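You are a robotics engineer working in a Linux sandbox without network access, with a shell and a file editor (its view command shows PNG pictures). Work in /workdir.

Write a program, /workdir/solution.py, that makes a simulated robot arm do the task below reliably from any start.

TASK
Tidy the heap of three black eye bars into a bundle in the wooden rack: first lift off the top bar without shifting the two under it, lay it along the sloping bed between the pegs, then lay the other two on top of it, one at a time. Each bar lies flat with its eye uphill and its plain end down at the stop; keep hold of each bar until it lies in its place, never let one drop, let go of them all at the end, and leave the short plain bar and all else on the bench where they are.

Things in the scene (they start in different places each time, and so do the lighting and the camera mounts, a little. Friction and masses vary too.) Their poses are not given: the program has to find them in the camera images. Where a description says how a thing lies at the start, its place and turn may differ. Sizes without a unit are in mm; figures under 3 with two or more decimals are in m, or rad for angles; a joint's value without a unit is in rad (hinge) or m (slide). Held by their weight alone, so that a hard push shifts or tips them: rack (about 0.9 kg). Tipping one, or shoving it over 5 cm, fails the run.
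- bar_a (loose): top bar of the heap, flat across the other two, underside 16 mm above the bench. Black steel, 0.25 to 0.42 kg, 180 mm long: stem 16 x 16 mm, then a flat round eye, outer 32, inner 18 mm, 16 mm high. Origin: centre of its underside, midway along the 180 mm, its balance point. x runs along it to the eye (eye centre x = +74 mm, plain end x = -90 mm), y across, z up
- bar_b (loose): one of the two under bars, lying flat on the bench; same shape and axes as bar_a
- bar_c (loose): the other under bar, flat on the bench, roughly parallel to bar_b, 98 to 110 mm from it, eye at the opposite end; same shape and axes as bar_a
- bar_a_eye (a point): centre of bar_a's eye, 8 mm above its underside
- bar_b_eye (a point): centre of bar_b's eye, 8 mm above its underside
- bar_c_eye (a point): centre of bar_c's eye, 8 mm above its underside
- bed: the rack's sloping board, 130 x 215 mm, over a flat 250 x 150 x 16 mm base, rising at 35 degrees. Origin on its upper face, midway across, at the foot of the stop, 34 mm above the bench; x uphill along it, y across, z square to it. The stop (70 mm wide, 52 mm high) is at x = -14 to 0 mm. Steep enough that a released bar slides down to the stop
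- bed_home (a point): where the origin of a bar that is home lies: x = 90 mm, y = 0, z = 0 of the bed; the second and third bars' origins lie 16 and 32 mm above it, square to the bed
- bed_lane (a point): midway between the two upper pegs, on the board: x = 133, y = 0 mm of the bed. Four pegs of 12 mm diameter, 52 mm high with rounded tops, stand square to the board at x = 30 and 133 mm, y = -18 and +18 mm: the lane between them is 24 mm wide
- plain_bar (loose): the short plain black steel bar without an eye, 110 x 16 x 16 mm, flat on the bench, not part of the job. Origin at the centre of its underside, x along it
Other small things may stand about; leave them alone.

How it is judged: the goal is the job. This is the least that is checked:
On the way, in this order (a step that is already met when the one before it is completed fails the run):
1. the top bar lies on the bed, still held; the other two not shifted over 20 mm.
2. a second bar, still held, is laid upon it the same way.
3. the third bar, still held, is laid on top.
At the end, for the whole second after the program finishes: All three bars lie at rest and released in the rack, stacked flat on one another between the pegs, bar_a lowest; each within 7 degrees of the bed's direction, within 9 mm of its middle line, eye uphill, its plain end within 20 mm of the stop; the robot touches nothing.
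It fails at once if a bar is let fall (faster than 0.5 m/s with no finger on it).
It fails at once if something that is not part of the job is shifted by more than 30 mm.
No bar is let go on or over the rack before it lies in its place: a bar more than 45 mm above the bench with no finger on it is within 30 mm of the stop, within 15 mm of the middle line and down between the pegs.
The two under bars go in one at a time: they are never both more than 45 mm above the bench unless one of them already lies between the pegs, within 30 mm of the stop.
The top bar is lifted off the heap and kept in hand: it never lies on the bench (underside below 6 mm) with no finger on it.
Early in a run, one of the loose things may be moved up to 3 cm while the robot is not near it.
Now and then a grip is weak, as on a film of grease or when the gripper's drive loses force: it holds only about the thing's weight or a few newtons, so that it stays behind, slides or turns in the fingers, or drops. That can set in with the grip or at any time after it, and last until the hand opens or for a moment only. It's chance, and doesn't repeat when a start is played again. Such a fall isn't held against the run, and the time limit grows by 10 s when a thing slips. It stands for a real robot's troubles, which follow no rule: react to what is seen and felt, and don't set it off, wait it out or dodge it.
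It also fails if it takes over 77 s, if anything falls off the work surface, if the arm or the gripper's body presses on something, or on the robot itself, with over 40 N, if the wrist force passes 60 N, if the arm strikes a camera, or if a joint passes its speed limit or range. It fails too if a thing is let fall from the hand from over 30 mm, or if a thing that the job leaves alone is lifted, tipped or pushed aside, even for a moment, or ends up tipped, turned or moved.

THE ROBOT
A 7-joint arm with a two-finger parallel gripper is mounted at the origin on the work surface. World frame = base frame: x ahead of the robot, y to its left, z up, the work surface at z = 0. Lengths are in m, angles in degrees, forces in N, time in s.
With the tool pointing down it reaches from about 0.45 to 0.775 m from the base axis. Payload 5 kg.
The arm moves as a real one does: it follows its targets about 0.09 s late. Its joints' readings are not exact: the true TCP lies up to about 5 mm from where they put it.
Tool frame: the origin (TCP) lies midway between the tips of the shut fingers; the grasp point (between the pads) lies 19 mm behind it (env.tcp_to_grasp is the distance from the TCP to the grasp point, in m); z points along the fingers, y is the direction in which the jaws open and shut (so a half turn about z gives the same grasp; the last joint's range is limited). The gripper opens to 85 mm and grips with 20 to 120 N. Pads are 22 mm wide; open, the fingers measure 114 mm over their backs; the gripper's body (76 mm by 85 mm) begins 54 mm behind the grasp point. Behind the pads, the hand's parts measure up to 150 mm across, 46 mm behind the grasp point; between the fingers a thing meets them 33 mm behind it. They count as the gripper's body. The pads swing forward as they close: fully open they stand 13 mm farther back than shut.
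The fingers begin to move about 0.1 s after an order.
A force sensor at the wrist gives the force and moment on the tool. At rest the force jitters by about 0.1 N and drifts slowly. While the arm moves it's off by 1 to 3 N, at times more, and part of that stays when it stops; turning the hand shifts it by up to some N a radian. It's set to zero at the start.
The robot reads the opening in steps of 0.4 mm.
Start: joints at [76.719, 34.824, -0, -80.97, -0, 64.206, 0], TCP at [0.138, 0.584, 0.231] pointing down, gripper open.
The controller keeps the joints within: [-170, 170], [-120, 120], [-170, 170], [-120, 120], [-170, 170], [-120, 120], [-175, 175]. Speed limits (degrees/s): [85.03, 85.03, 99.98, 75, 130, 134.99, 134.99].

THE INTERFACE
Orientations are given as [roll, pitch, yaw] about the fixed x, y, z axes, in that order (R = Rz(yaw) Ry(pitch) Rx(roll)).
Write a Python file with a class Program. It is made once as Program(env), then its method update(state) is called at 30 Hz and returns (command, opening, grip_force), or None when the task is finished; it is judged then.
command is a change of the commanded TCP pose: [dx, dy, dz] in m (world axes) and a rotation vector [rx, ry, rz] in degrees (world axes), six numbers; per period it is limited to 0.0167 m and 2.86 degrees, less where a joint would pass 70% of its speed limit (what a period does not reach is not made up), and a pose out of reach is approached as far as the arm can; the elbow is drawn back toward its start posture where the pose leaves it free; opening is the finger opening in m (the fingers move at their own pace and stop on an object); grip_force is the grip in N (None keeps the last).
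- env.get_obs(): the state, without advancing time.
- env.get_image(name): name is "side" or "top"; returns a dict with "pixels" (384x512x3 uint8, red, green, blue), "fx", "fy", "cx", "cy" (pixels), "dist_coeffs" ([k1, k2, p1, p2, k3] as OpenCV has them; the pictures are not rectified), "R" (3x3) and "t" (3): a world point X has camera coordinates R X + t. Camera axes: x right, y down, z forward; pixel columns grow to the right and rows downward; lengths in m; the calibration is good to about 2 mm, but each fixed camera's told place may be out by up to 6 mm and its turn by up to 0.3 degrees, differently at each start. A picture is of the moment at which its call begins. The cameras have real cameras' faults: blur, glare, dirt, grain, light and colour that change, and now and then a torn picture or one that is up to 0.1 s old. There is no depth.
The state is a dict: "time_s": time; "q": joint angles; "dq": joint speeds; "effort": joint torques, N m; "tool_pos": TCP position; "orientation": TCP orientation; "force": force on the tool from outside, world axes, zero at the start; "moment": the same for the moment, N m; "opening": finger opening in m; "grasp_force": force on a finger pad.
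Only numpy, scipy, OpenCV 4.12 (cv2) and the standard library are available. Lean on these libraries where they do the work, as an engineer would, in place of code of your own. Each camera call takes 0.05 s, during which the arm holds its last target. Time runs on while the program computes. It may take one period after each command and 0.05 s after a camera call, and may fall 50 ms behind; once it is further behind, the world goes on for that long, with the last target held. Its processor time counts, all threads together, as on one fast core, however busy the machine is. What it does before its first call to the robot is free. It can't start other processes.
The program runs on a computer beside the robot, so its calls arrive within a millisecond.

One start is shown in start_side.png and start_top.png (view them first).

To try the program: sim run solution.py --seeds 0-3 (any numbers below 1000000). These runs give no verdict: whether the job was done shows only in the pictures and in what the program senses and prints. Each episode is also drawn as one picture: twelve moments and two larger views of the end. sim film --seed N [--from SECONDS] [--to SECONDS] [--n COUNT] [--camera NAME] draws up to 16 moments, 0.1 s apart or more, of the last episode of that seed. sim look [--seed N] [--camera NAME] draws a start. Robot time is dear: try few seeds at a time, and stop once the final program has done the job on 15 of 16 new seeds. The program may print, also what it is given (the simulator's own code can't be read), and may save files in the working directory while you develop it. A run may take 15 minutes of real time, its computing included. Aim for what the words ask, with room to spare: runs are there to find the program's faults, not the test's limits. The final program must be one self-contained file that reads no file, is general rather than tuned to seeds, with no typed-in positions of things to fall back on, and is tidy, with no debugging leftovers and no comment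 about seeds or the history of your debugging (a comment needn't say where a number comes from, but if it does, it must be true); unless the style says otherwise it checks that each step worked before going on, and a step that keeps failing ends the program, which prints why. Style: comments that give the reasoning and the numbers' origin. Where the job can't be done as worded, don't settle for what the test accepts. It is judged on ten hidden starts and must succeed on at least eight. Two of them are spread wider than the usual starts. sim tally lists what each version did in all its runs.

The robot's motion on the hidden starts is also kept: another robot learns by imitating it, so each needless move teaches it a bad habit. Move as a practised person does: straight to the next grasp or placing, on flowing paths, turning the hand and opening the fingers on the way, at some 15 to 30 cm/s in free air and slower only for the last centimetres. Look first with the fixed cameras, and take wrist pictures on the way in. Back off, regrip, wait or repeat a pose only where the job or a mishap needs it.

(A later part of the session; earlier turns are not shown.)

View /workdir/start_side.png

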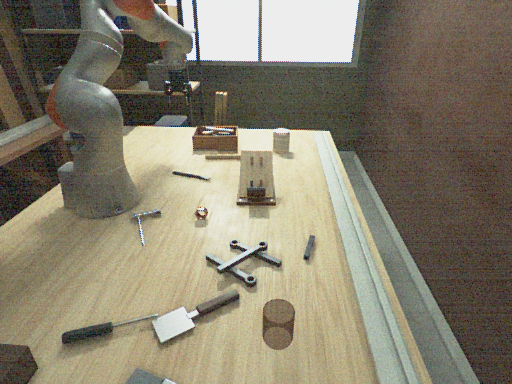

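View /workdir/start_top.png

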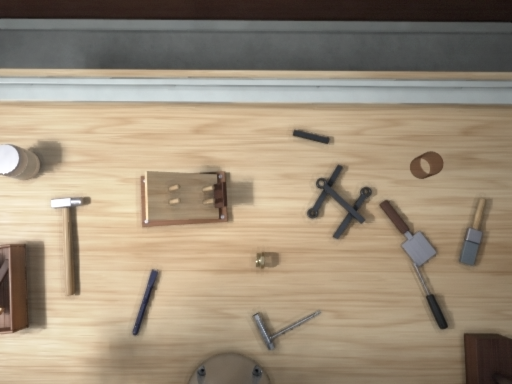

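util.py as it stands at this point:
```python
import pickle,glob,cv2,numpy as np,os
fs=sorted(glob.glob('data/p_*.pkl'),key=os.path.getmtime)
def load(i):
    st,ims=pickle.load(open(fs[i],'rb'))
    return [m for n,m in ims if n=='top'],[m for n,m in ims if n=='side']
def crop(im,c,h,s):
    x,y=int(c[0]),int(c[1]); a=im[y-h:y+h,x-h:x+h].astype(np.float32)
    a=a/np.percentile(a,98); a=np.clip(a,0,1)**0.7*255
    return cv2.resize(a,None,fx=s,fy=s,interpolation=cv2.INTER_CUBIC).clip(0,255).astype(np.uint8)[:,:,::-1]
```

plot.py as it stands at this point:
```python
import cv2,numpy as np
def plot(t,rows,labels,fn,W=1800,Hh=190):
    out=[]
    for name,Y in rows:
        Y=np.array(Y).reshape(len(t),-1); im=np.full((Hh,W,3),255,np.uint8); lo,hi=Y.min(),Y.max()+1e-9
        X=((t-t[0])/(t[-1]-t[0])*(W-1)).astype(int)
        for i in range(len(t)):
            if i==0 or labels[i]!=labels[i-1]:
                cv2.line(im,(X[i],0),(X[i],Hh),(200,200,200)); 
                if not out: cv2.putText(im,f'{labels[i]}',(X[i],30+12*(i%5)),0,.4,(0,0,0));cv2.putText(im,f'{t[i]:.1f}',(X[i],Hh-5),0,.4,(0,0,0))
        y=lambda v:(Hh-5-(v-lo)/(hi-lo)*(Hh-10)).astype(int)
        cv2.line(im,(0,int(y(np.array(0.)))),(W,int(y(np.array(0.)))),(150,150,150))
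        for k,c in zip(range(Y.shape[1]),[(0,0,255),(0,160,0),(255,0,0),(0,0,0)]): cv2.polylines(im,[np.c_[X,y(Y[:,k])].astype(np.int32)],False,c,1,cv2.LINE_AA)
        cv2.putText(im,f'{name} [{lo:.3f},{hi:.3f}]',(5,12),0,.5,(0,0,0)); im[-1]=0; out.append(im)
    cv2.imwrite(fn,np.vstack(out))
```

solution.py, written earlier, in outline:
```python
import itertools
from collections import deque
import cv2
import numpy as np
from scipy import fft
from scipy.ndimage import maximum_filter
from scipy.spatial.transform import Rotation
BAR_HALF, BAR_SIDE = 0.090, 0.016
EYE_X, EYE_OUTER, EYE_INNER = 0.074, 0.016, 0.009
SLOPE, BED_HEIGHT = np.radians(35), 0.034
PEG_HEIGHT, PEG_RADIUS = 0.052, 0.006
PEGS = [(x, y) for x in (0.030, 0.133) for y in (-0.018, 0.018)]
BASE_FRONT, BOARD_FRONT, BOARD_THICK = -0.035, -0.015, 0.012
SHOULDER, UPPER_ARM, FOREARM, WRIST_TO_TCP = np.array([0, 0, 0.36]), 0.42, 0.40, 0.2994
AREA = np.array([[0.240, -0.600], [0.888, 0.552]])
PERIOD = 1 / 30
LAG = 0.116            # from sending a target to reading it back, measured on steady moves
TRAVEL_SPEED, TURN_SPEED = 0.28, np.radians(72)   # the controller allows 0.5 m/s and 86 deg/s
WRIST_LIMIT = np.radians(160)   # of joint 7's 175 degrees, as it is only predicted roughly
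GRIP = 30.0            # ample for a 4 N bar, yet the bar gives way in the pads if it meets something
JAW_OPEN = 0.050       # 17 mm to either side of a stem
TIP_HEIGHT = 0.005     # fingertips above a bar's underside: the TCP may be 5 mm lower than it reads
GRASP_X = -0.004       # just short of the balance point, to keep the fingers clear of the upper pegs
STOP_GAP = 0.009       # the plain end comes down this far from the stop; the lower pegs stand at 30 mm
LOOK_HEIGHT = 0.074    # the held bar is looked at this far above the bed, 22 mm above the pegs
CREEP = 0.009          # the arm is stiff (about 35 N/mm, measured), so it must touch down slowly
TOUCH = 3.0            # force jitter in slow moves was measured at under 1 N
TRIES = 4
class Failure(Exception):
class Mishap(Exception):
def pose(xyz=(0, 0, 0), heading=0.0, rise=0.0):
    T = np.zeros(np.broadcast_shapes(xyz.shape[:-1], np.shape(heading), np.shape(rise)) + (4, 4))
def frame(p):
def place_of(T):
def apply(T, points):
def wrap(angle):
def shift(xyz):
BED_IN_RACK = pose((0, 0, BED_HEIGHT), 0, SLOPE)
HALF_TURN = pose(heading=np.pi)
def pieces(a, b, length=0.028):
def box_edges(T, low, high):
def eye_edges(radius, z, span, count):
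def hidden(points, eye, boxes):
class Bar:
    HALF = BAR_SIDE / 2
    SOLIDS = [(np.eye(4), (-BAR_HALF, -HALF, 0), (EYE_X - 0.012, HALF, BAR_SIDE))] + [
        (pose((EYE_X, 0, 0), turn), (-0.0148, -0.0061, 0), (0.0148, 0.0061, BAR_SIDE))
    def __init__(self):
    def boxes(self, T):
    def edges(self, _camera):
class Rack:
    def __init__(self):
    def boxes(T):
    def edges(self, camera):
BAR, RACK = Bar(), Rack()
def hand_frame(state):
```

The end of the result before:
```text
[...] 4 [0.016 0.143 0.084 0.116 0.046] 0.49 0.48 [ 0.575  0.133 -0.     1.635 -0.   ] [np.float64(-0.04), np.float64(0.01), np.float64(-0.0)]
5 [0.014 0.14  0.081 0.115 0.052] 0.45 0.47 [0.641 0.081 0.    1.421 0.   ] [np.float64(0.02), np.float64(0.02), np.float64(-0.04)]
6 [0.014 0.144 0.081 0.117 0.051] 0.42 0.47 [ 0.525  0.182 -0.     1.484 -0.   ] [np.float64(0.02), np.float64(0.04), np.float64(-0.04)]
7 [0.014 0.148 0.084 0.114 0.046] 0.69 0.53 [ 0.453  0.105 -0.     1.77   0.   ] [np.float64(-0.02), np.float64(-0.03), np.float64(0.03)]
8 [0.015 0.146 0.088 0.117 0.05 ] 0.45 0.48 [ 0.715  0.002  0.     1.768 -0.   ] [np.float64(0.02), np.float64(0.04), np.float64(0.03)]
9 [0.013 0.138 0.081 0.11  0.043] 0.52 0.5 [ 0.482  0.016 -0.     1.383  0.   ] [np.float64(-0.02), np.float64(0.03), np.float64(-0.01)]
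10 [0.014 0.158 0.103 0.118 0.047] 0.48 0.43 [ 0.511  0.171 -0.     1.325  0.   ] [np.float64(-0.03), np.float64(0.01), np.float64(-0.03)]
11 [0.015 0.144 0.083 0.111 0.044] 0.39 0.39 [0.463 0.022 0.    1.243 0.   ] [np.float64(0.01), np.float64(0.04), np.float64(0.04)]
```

```bash
cd /workdir; cat > go.sh <<'E'
cat solution.py dev.py $2 > trial.py; sim run trial.py --seeds $1
E
sh go.sh 2-4
```

```text
seed 2: ran (34.91 s, 0.42 s of it while the program computed)
  peaks (forces smoothed over 0.04 s; joint_speed as a share of its limit): {'wrist_N': 13.21, 'joint_speed': 0.62}
  printed:
    9.0 held [-3.2 -7.7 -1.1 -0.  -0.2] 0.68
    11.8 touch -0.6 [ 1.5  3.3 14.8]
    12.3 stop 5.2 [5.  0.1 0.2]
    19.1 held [ 7.1 -6.6 -2.3  0.  -0.1] 0.49
    21.7 touch -2.2 [ 0.2  3.  16.9]
    22.2 stop 3.3 [ 9.  -0.4  0.2]
    29.2 held [-3.1 -7.6 -0.3 -0.   0.1] 0.48
    31.3 touch -0.4 [-0.   0.8  9. ]
    32.3 stop 11.0 [ 6.8 -0.9 -1.2]
    [ 3. -2. 12.  0.  0.] 0.5209383858574761
    tag 355432
seed 3: ran (33.43 s, 0.68 s of it while the program computed)
  peaks (forces smoothed over 0.04 s; joint_speed as a share of its limit): {'wrist_N': 12.55, 'joint_speed': 0.66}
  printed:
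    8.3 held [-3.6 -5.2 -1.8  0.  -0.2] 0.63
    11.3 touch -3.3 [ 2.5  3.5 14.6]
    11.8 stop 5.0 [9.3 0.3 3.3]
    19.1 held [-2.4 -5.1  0.5  0.  -0.1] 0.46
    21.6 touch -1.3 [ 0.9  1.9 12.4]
    22.2 stop 6.4 [ 8.4 -0.7  0.9]
    27.9 held [ 0.3 -4.9  0.7  0.  -0.1] 0.52
    30.0 touch -0.7 [ 0.6  1.  10.2]
    30.7 stop 6.9 [ 7.6 -0.3  1. ]
    [ 6.  0. 12.  0.  0.] 0.4863304998360428
    tag 45313
seed 4: ran (36.98 s, 0.53 s of it while the program computed)
  peaks (forces smoothed over 0.04 s; joint_speed as a share of its limit): {'wrist_N': 8.32, 'joint_speed': 0.54}
  printed:
    9.1 held [-0.1 -3.2 -0.2 -0.  -0.3] 0.52
    11.7 touch 0.9 [-1.3 -0.2  3.1]
    12.2 stop 5.2 [ 8.8 -0.4 -0.1]
    19.5 held [-1.8 -2.4  0.2  0.  -0.1] 0.41
    22.3 touch -3.7 [-0.2  0.6  9.8]
    23.0 stop 6.9 [6.  0.2 0.1]
    29.4 held [ 4.  -1.6 -0.1  0.  -0.4] 0.4
    30.5 touch 13.2 [ 1.2 -0.4  3.3]
    Bar 3: it met the rack 13 mm too high
    31.1 held [-4.5 -1.7 -0.1 -0.  -0.1] 0.38
    33.7 touch -3.7 [ 0.3 -0.4  3.6]
    34.4 stop 8.5 [10.7 -0.8 -0.7]
    [-3.  0.  4.  0.  0.] 0.4129708201386208
    tag 245374
seed 2 drawn, picture: /workdir/pics/film_18_2.png
seed 3 drawn, picture: /workdir/pics/film_18_3.png
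seed 4 drawn, picture: /workdir/pics/film_18_4.png
3 run
```

View /workdir/pics/film_18_4.png

```bash
cd /workdir; cat > ana.py <<'E'
import sys
from util import *
from solution import *
from plot import plot
np.set_printoptions(precision=1,suppress=True,linewidth=200)
def get(tag): return pickle.load(open(f'data/d_{tag}.pkl','rb'))
def mkview(sh,corr):
    ph,n,st,im=sh; q1,q2=np.radians(st['q'][:2])
    return View([im],corr[n],arm_boxes(hand_frame(st),apply(pose(SHOULDER,q1,np.pi/2-q2),(UPPER_ARM,0,0)),st['opening']))
def draw(v,things,c,h=40,s=4,bx=[]):
    x,y=np.round(v.project(np.array(c))).astype(int)
    im=np.ascontiguousarray(crop(np.pad(v.image,((h,h),(h,h),(0,0))),(x+h,y+h),h,s))
    for m,T in things:
        for e in v.project(apply(T,v.visible_edges(m,T,v.blockers+bx))):
            q=((e-[x-h,y-h]+0.5)*s-0.5)*16
            cv2.line(im,tuple(q[0].astype(int)),tuple(q[1].astype(int)),(0,255,0),1,cv2.LINE_AA,4)
    return im
if __name__=='__main__':
  L=[]
  for tag in sys.argv[1:]:
    log,shots,corr=get(tag); bed=frame(log[-1][4])@BED_IN_RACK
    t=np.array([l[1]['time_s'] for l in log]); g=lambda k:np.array([l[1][k] for l in log])
    P=g('tool_pos'); v=np.linalg.norm(np.gradient(P,t,axis=0),axis=1)
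    plot(t,[('F bed',g('force')@bed[:3,:3]),('M bed',g('moment')@bed[:3,:3]),('open,gf',np.c_[g('opening')*1e3,g('grasp_force')]),('speed',v),('z',P[:,2]),('q3,q7',g('q')[:,[2,6]])],[l[0] for l in log],f'pics/f{tag}.png',Hh=170)
    S=[s for s in shots if s[0][:3] in('lay','che')]
    R=[[draw(mkview(s,corr),[],apply(bed,(.09,0,.03)),32,4) for s in S if s[1]==n][:8] for n in('side','top')]
    L+=[np.hstack(r+[r[0]*0]*(8-len(r))) for r in R]
  cv2.imwrite('pics/a.png',np.vstack(L))
E
python3 ana.py 355432 45313 245374
```

View /workdir/pics/a.png

View /workdir/pics/f245374.png

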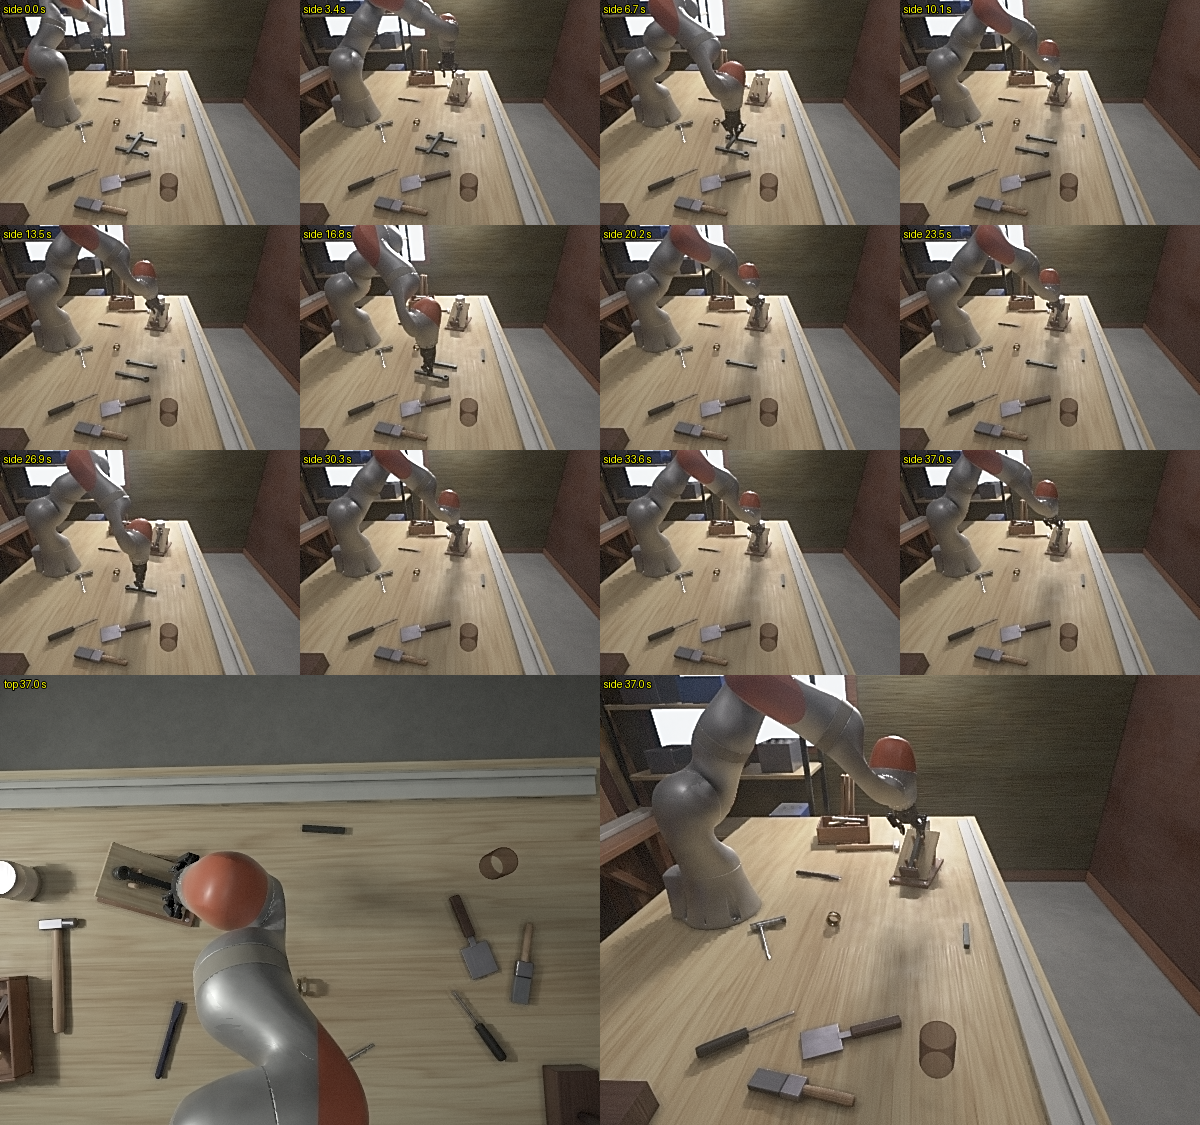

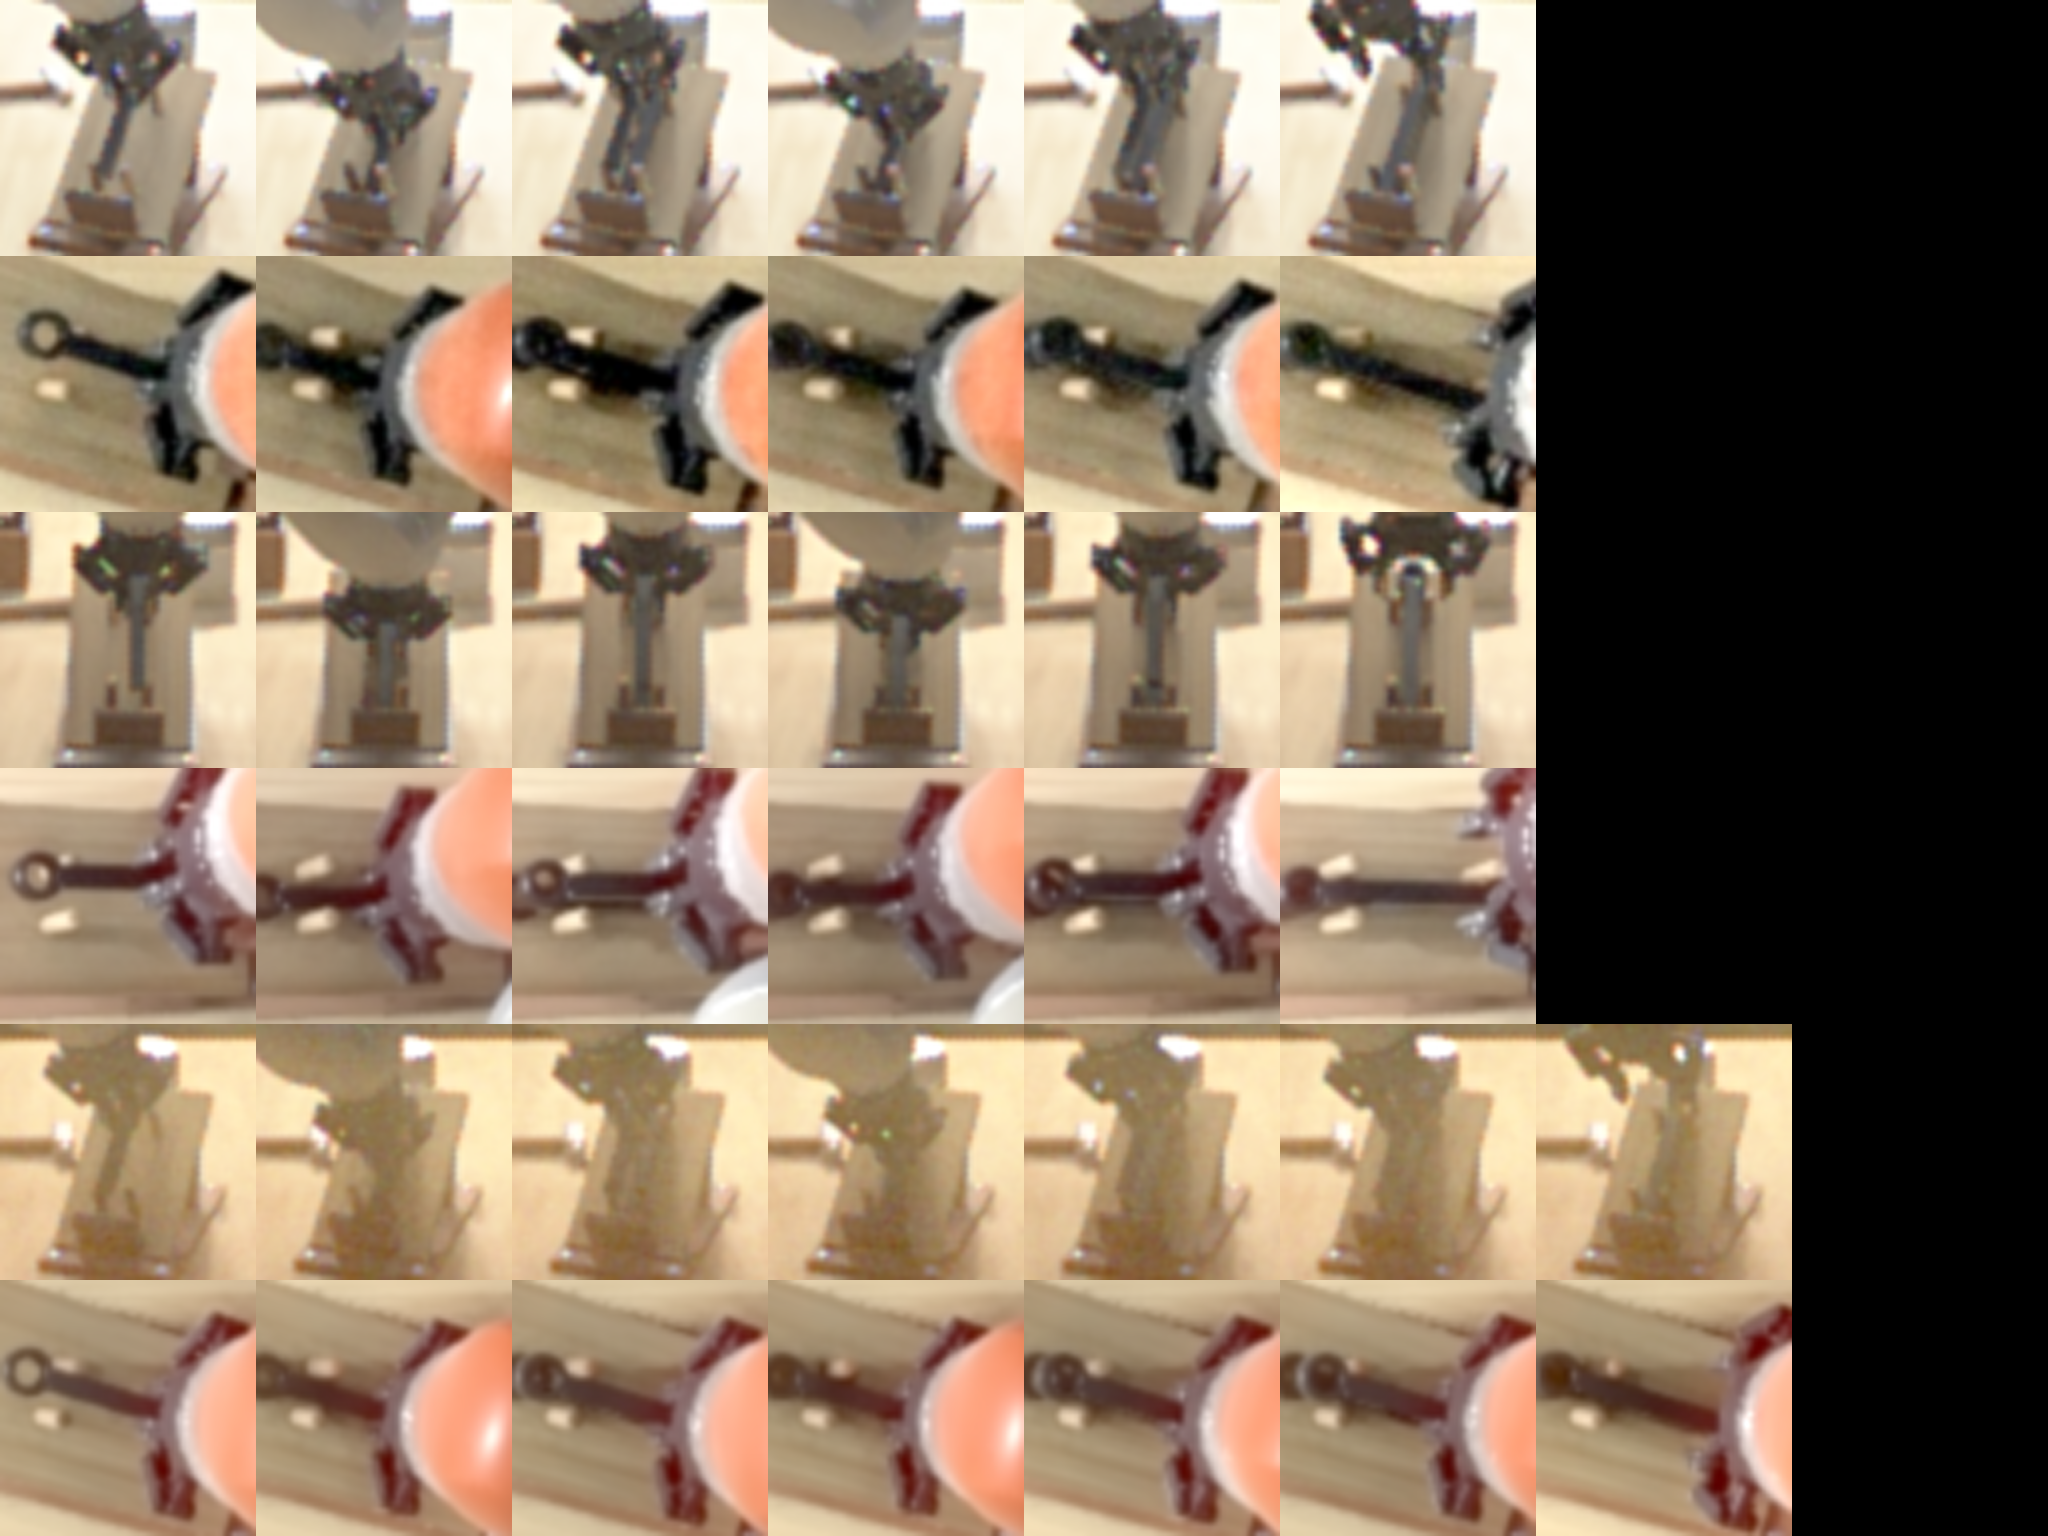

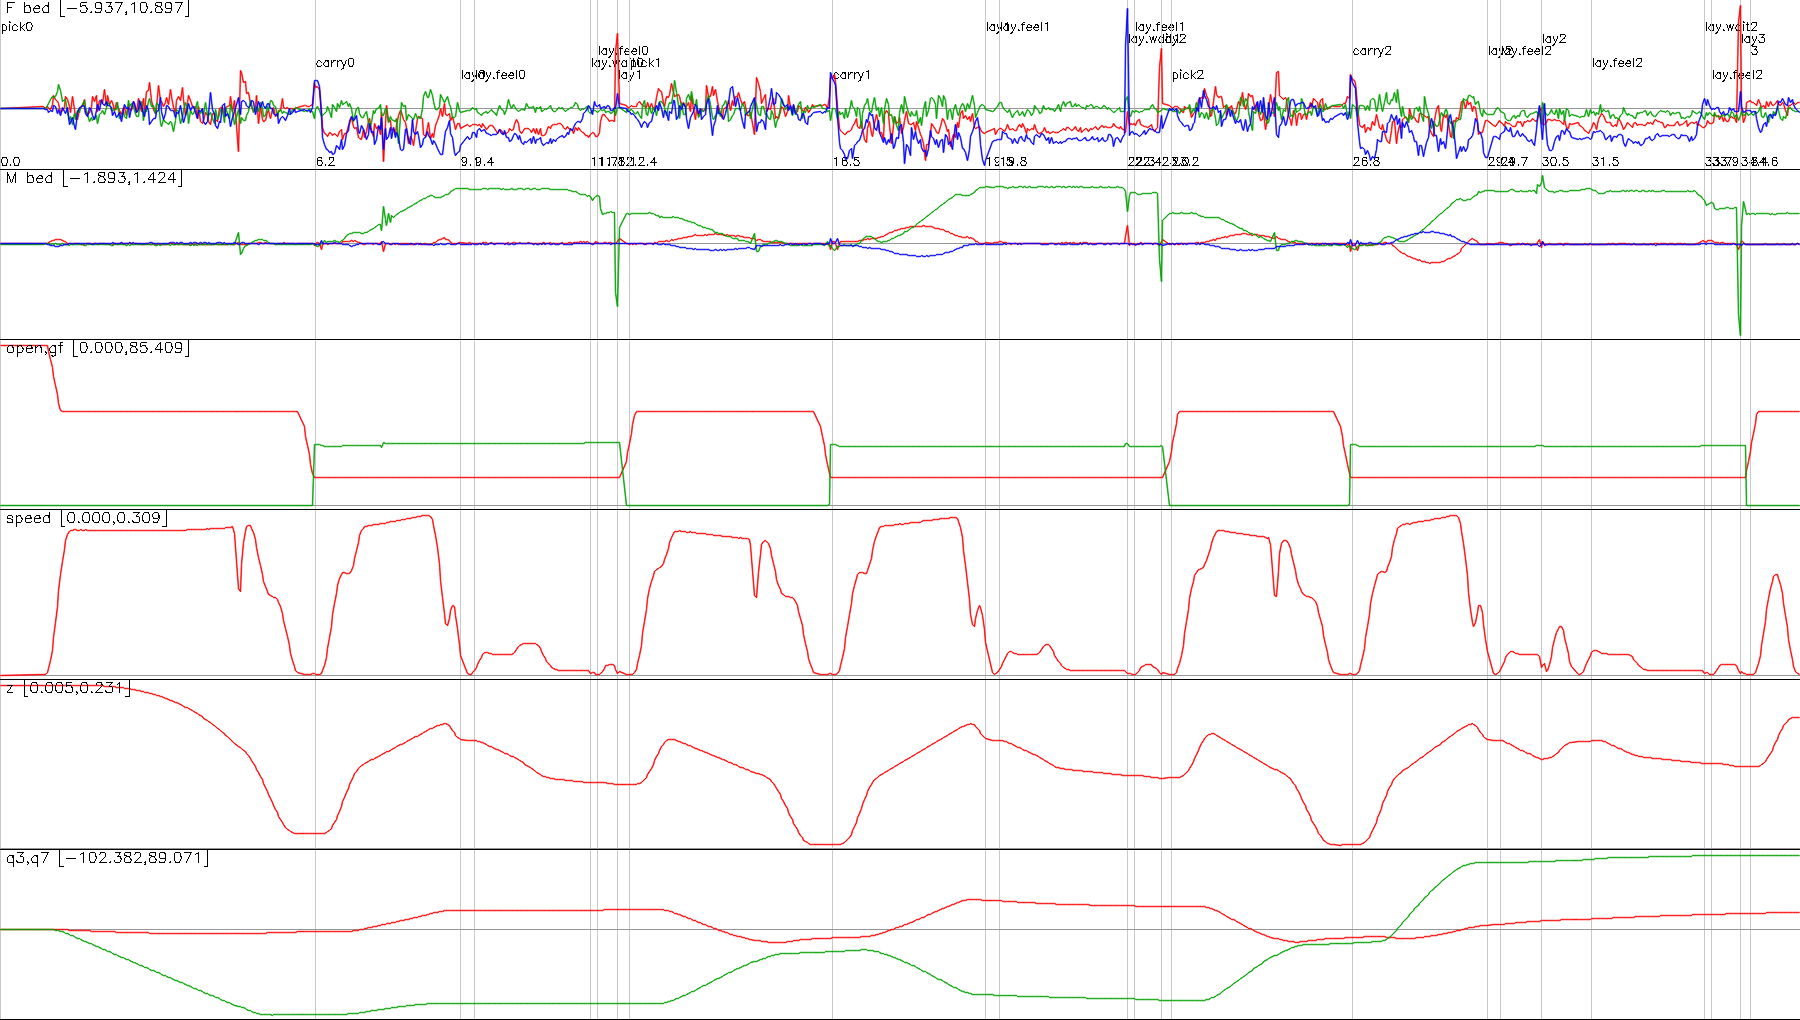

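```bash
cd /workdir; cat > t10.py <<'E'
from ana import *
def rows(a,b):
    a,b=[cv2.GaussianBlur(x['pixels'].mean(2).astype('f'),(0,0),1) for x in(a,b)]
    return [round(cv2.phaseCorrelate(a[y:y+48],b[y:y+48],cv2.createHanningWindow((512,48),cv2.CV_32F))[0][0],1) for y in range(0,384,48)]
for i in range(12):
    for S in load(i):
        for k in(1,2):
            r=rows(S[0],S[k])
            if np.abs(r).max()>.3: print(i,k,r)
for tag in (355432,45313,245374):
    log,shots,corr=get(tag); last=None
    for l in log:
        k=(np.round(l[4][[0,1,3]]*1e3,1).tolist(),[np.round(b[[0,1,3]]*1e3).tolist() for b in l[5]])
        if k!=last: print(round(l[1]['time_s'],1),l[0],k)
        last=k
for l in log:
    if 7.2<l[1]['time_s']<7.9: print(l[1]['time_s'],l[1]['grasp_force'],l[1]['opening'],l[1]['force'],l[1]['moment']*100)
E
python3 t10.py
```

```text
2 2 [-0.5, -0.2, 0.0, 0.0, 0.1, 0.0, 0.0, -0.0]
6 1 [1.6, -0.1, 0.1, 0.0, -0.0, 0.0, 0.1, -0.1]
6 2 [-13.5, 0.2, -0.1, -0.1, 0.0, 0.1, 0.0, -0.1]
7 1 [256.0, 0.0, 0.1, -0.1, -0.1, -0.0, -0.0, 0.1]
7 2 [256.0, 0.0, 0.8, -0.1, 0.0, 0.0, 0.0, -0.0]
8 1 [-0.8, 0.1, -0.0, -0.0, 0.1, -0.1, -0.0, 0.0]
11 2 [-0.0, -0.0, 0.6, -0.0, 0.2, -0.1, 0.0, -0.1]
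0.0 pick0 ([597.6, 130.6, 1287.8], [[467.0, -282.0, 5424.0], [498.0, -323.0, 556.0], [433.0, -241.0, 3792.0]])
6.0 pick0 ([612.7, 141.4, 1287.5], [[467.0, -282.0, 5424.0], [498.0, -323.0, 556.0], [433.0, -241.0, 3792.0]])
9.0 lay0 ([612.5, 140.8, 1289.8], [[467.0, -282.0, 5424.0], [498.0, -323.0, 556.0], [433.0, -241.0, 3792.0]])
12.3 lay1 ([612.5, 140.8, 1289.8], [[498.0, -323.0, 556.0], [433.0, -241.0, 3792.0]])
12.5 lay1 ([612.5, 140.8, 1289.8], [[498.0, -323.0, 563.0], [433.0, -241.0, 3792.0]])
12.5 pick1 ([612.5, 140.8, 1289.8], [[498.0, -323.0, 563.0], [433.0, -241.0, 3797.0]])
16.0 pick1 ([612.7, 141.0, 1287.6], [[498.0, -323.0, 563.0], [433.0, -241.0, 3797.0]])
19.1 lay1 ([613.1, 140.8, 1291.5], [[498.0, -323.0, 563.0], [433.0, -241.0, 3797.0]])
22.2 lay2 ([613.1, 140.8, 1291.5], [[433.0, -241.0, 3797.0]])
22.3 lay2 ([613.1, 140.8, 1291.5], [[433.0, -241.0, 3796.0]])
25.7 pick2 ([612.8, 141.1, 1287.3], [[433.0, -241.0, 3796.0]])
29.2 lay2 ([613.5, 140.9, 1293.0], [[433.0, -241.0, 3796.0]])
32.3 lay3 ([613.5, 140.9, 1293.0], [])
0.0 pick0 ([574.6, 133.5, 1635.4], [[455.0, -177.0, 6505.0], [502.0, -185.0, 1577.0], [403.0, -180.0, 4712.0]])
5.7 pick0 ([595.2, 126.2, 1632.8], [[455.0, -177.0, 6505.0], [502.0, -185.0, 1577.0], [403.0, -180.0, 4712.0]])
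8.3 lay0 ([594.7, 123.6, 1630.1], [[455.0, -177.0, 6505.0], [502.0, -185.0, 1577.0], [403.0, -180.0, 4712.0]])
11.8 lay1 ([594.7, 123.6, 1630.1], [[502.0, -185.0, 1577.0], [403.0, -180.0, 4712.0]])
12.0 pick1 ([594.7, 123.6, 1630.1], [[404.0, -180.0, 4700.0], [502.0, -185.0, 1577.0]])
15.2 pick1 ([595.2, 125.9, 1631.4], [[404.0, -180.0, 4700.0], [502.0, -185.0, 1577.0]])
19.1 lay1 ([595.3, 123.7, 1630.6], [[404.0, -180.0, 4700.0], [502.0, -185.0, 1577.0]])
22.2 lay2 ([595.3, 123.7, 1630.6], [[502.0, -185.0, 1577.0]])
25.3 pick2 ([595.3, 126.2, 1633.9], [[502.0, -185.0, 1577.0]])
27.9 lay2 ([595.2, 124.0, 1631.2], [[502.0, -185.0, 1577.0]])
30.7 lay3 ([595.2, 124.0, 1631.2], [])
0.0 pick0 ([599.9, 204.5, 1276.1], [[517.0, -285.0, 7509.0], [504.0, -336.0, 5999.0], [541.0, -239.0, 9144.0]])
6.0 pick0 ([617.7, 195.6, 1275.9], [[517.0, -285.0, 7509.0], [504.0, -336.0, 5999.0], [541.0, -239.0, 9144.0]])
9.1 lay0 ([618.7, 194.9, 1282.4], [[517.0, -285.0, 7509.0], [504.0, -336.0, 5999.0], [541.0, -239.0, 9144.0]])
12.2 lay1 ([618.7, 194.9, 1282.4], [[504.0, -336.0, 5999.0], [541.0, -239.0, 9144.0]])
12.4 lay1 ([618.7, 194.9, 1282.4], [[504.0, -336.0, 6002.0], [541.0, -239.0, 9144.0]])
12.4 lay1 ([618.7, 194.9, 1282.4], [[504.0, -336.0, 6002.0], [541.0, -239.0, 9146.0]])
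16.2 pick1 ([617.7, 195.2, 1276.2], [[504.0, -336.0, 6002.0], [541.0, -239.0, 9146.0]])
19.5 lay1 ([619.0, 194.9, 1284.7], [[504.0, -336.0, 6002.0], [541.0, -239.0, 9146.0]])
23.0 lay2 ([619.0, 194.9, 1284.7], [[541.0, -239.0, 9146.0]])
26.5 pick2 ([617.9, 195.2, 1276.7], [[541.0, -239.0, 9146.0]])
29.4 lay2 ([619.1, 194.9, 1285.4], [[541.0, -239.0, 9146.0]])
31.1 lay2 ([619.1, 194.9, 1283.5], [[541.0, -239.0, 9146.0]])
34.4 lay3 ([619.1, 194.9, 1283.5], [])
7.2167 31.508277654647827 0.014936999999999999 [ 0.3 -1.2 -3.7] [-22.    5.4  -0.3]
7.25 31.505650877952576 0.014936999999999999 [ 0.3 -0.2 -4.1] [-22.2   6.1   0.2]
7.2833 31.504316926002502 0.014936999999999999 [ 1.6 -0.  -3. ] [-23.6   6.6  -0.2]
7.3167 31.50411307811737 0.014936999999999999 [ 2.  -0.6 -1.9] [-26.2   7.4  -0.2]
7.35 31.503925323486328 0.014936999999999999 [ 1.3 -0.8 -3.4] [-28.    8.6  -0.3]
7.3833 31.504949927330017 0.014936999999999999 [-0.1 -1.  -3.7] [-30.9   8.4  -0.4]
7.4167 31.505783200263977 0.014936999999999999 [ 0.7  0.7 -4.1] [-32.6   9.2   0.7]
7.45 31.506314277648926 0.014936999999999999 [ 0.   0.2 -3.8] [-35.1  10.4   0.5]
7.4833 31.507326364517212 0.014936999999999999 [-0.2 -0.5 -2.6] [-37.8  12.2  -0.7]
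7.5167 31.508118510246277 0.014936999999999999 [-0.6 -0.8 -3.3] [-38.6  12.   -0.9]
7.55 30.551106333732605 0.014936999999999999 [ 0.7  0.  -1. ] [-26.4   9.7   3.5]
7.5833 33.20093035697937 0.014554 [ 0.1 -2.2 -6.7] [-78.    5.8  -5.8]
7.6167 32.6768034696579 0.014554 [-0.  -0.1 -2.6] [-48.5  15.5   0.1]
7.65 32.757089138031006 0.014554 [ 0.6  2.  -2.5] [-36.8  11.9   0.2]
7.6833 32.67393350601196 0.014554 [ 1.5  0.1 -3.2] [-59.6  17.5  -0.3]
7.7167 32.72817850112915 0.014554 [ 0.8 -0.2 -2.3] [-41.9  12.3  -1.3]
7.75 32.70647943019867 0.014554 [ 1.1 -0.4 -3.9] [-56.4  17.1  -1.6]
7.7833 32.70996272563934 0.014554 [ 1.  -0.9 -2.8] [-52.3  15.   -0.6]
7.8167 32.72128343582153 0.014554 [ 1.2 -0.9 -4.1] [-56.7  16.3  -0.8]
7.85 32.7143132686615 0.014554 [ 1.1 -0.3 -3.1] [-58.7  17.4  -0.7]
7.8833 32.725034952163696 0.014554 [ 3.9  0.1 -2.9] [-59.6  16.5  -1. ]
```

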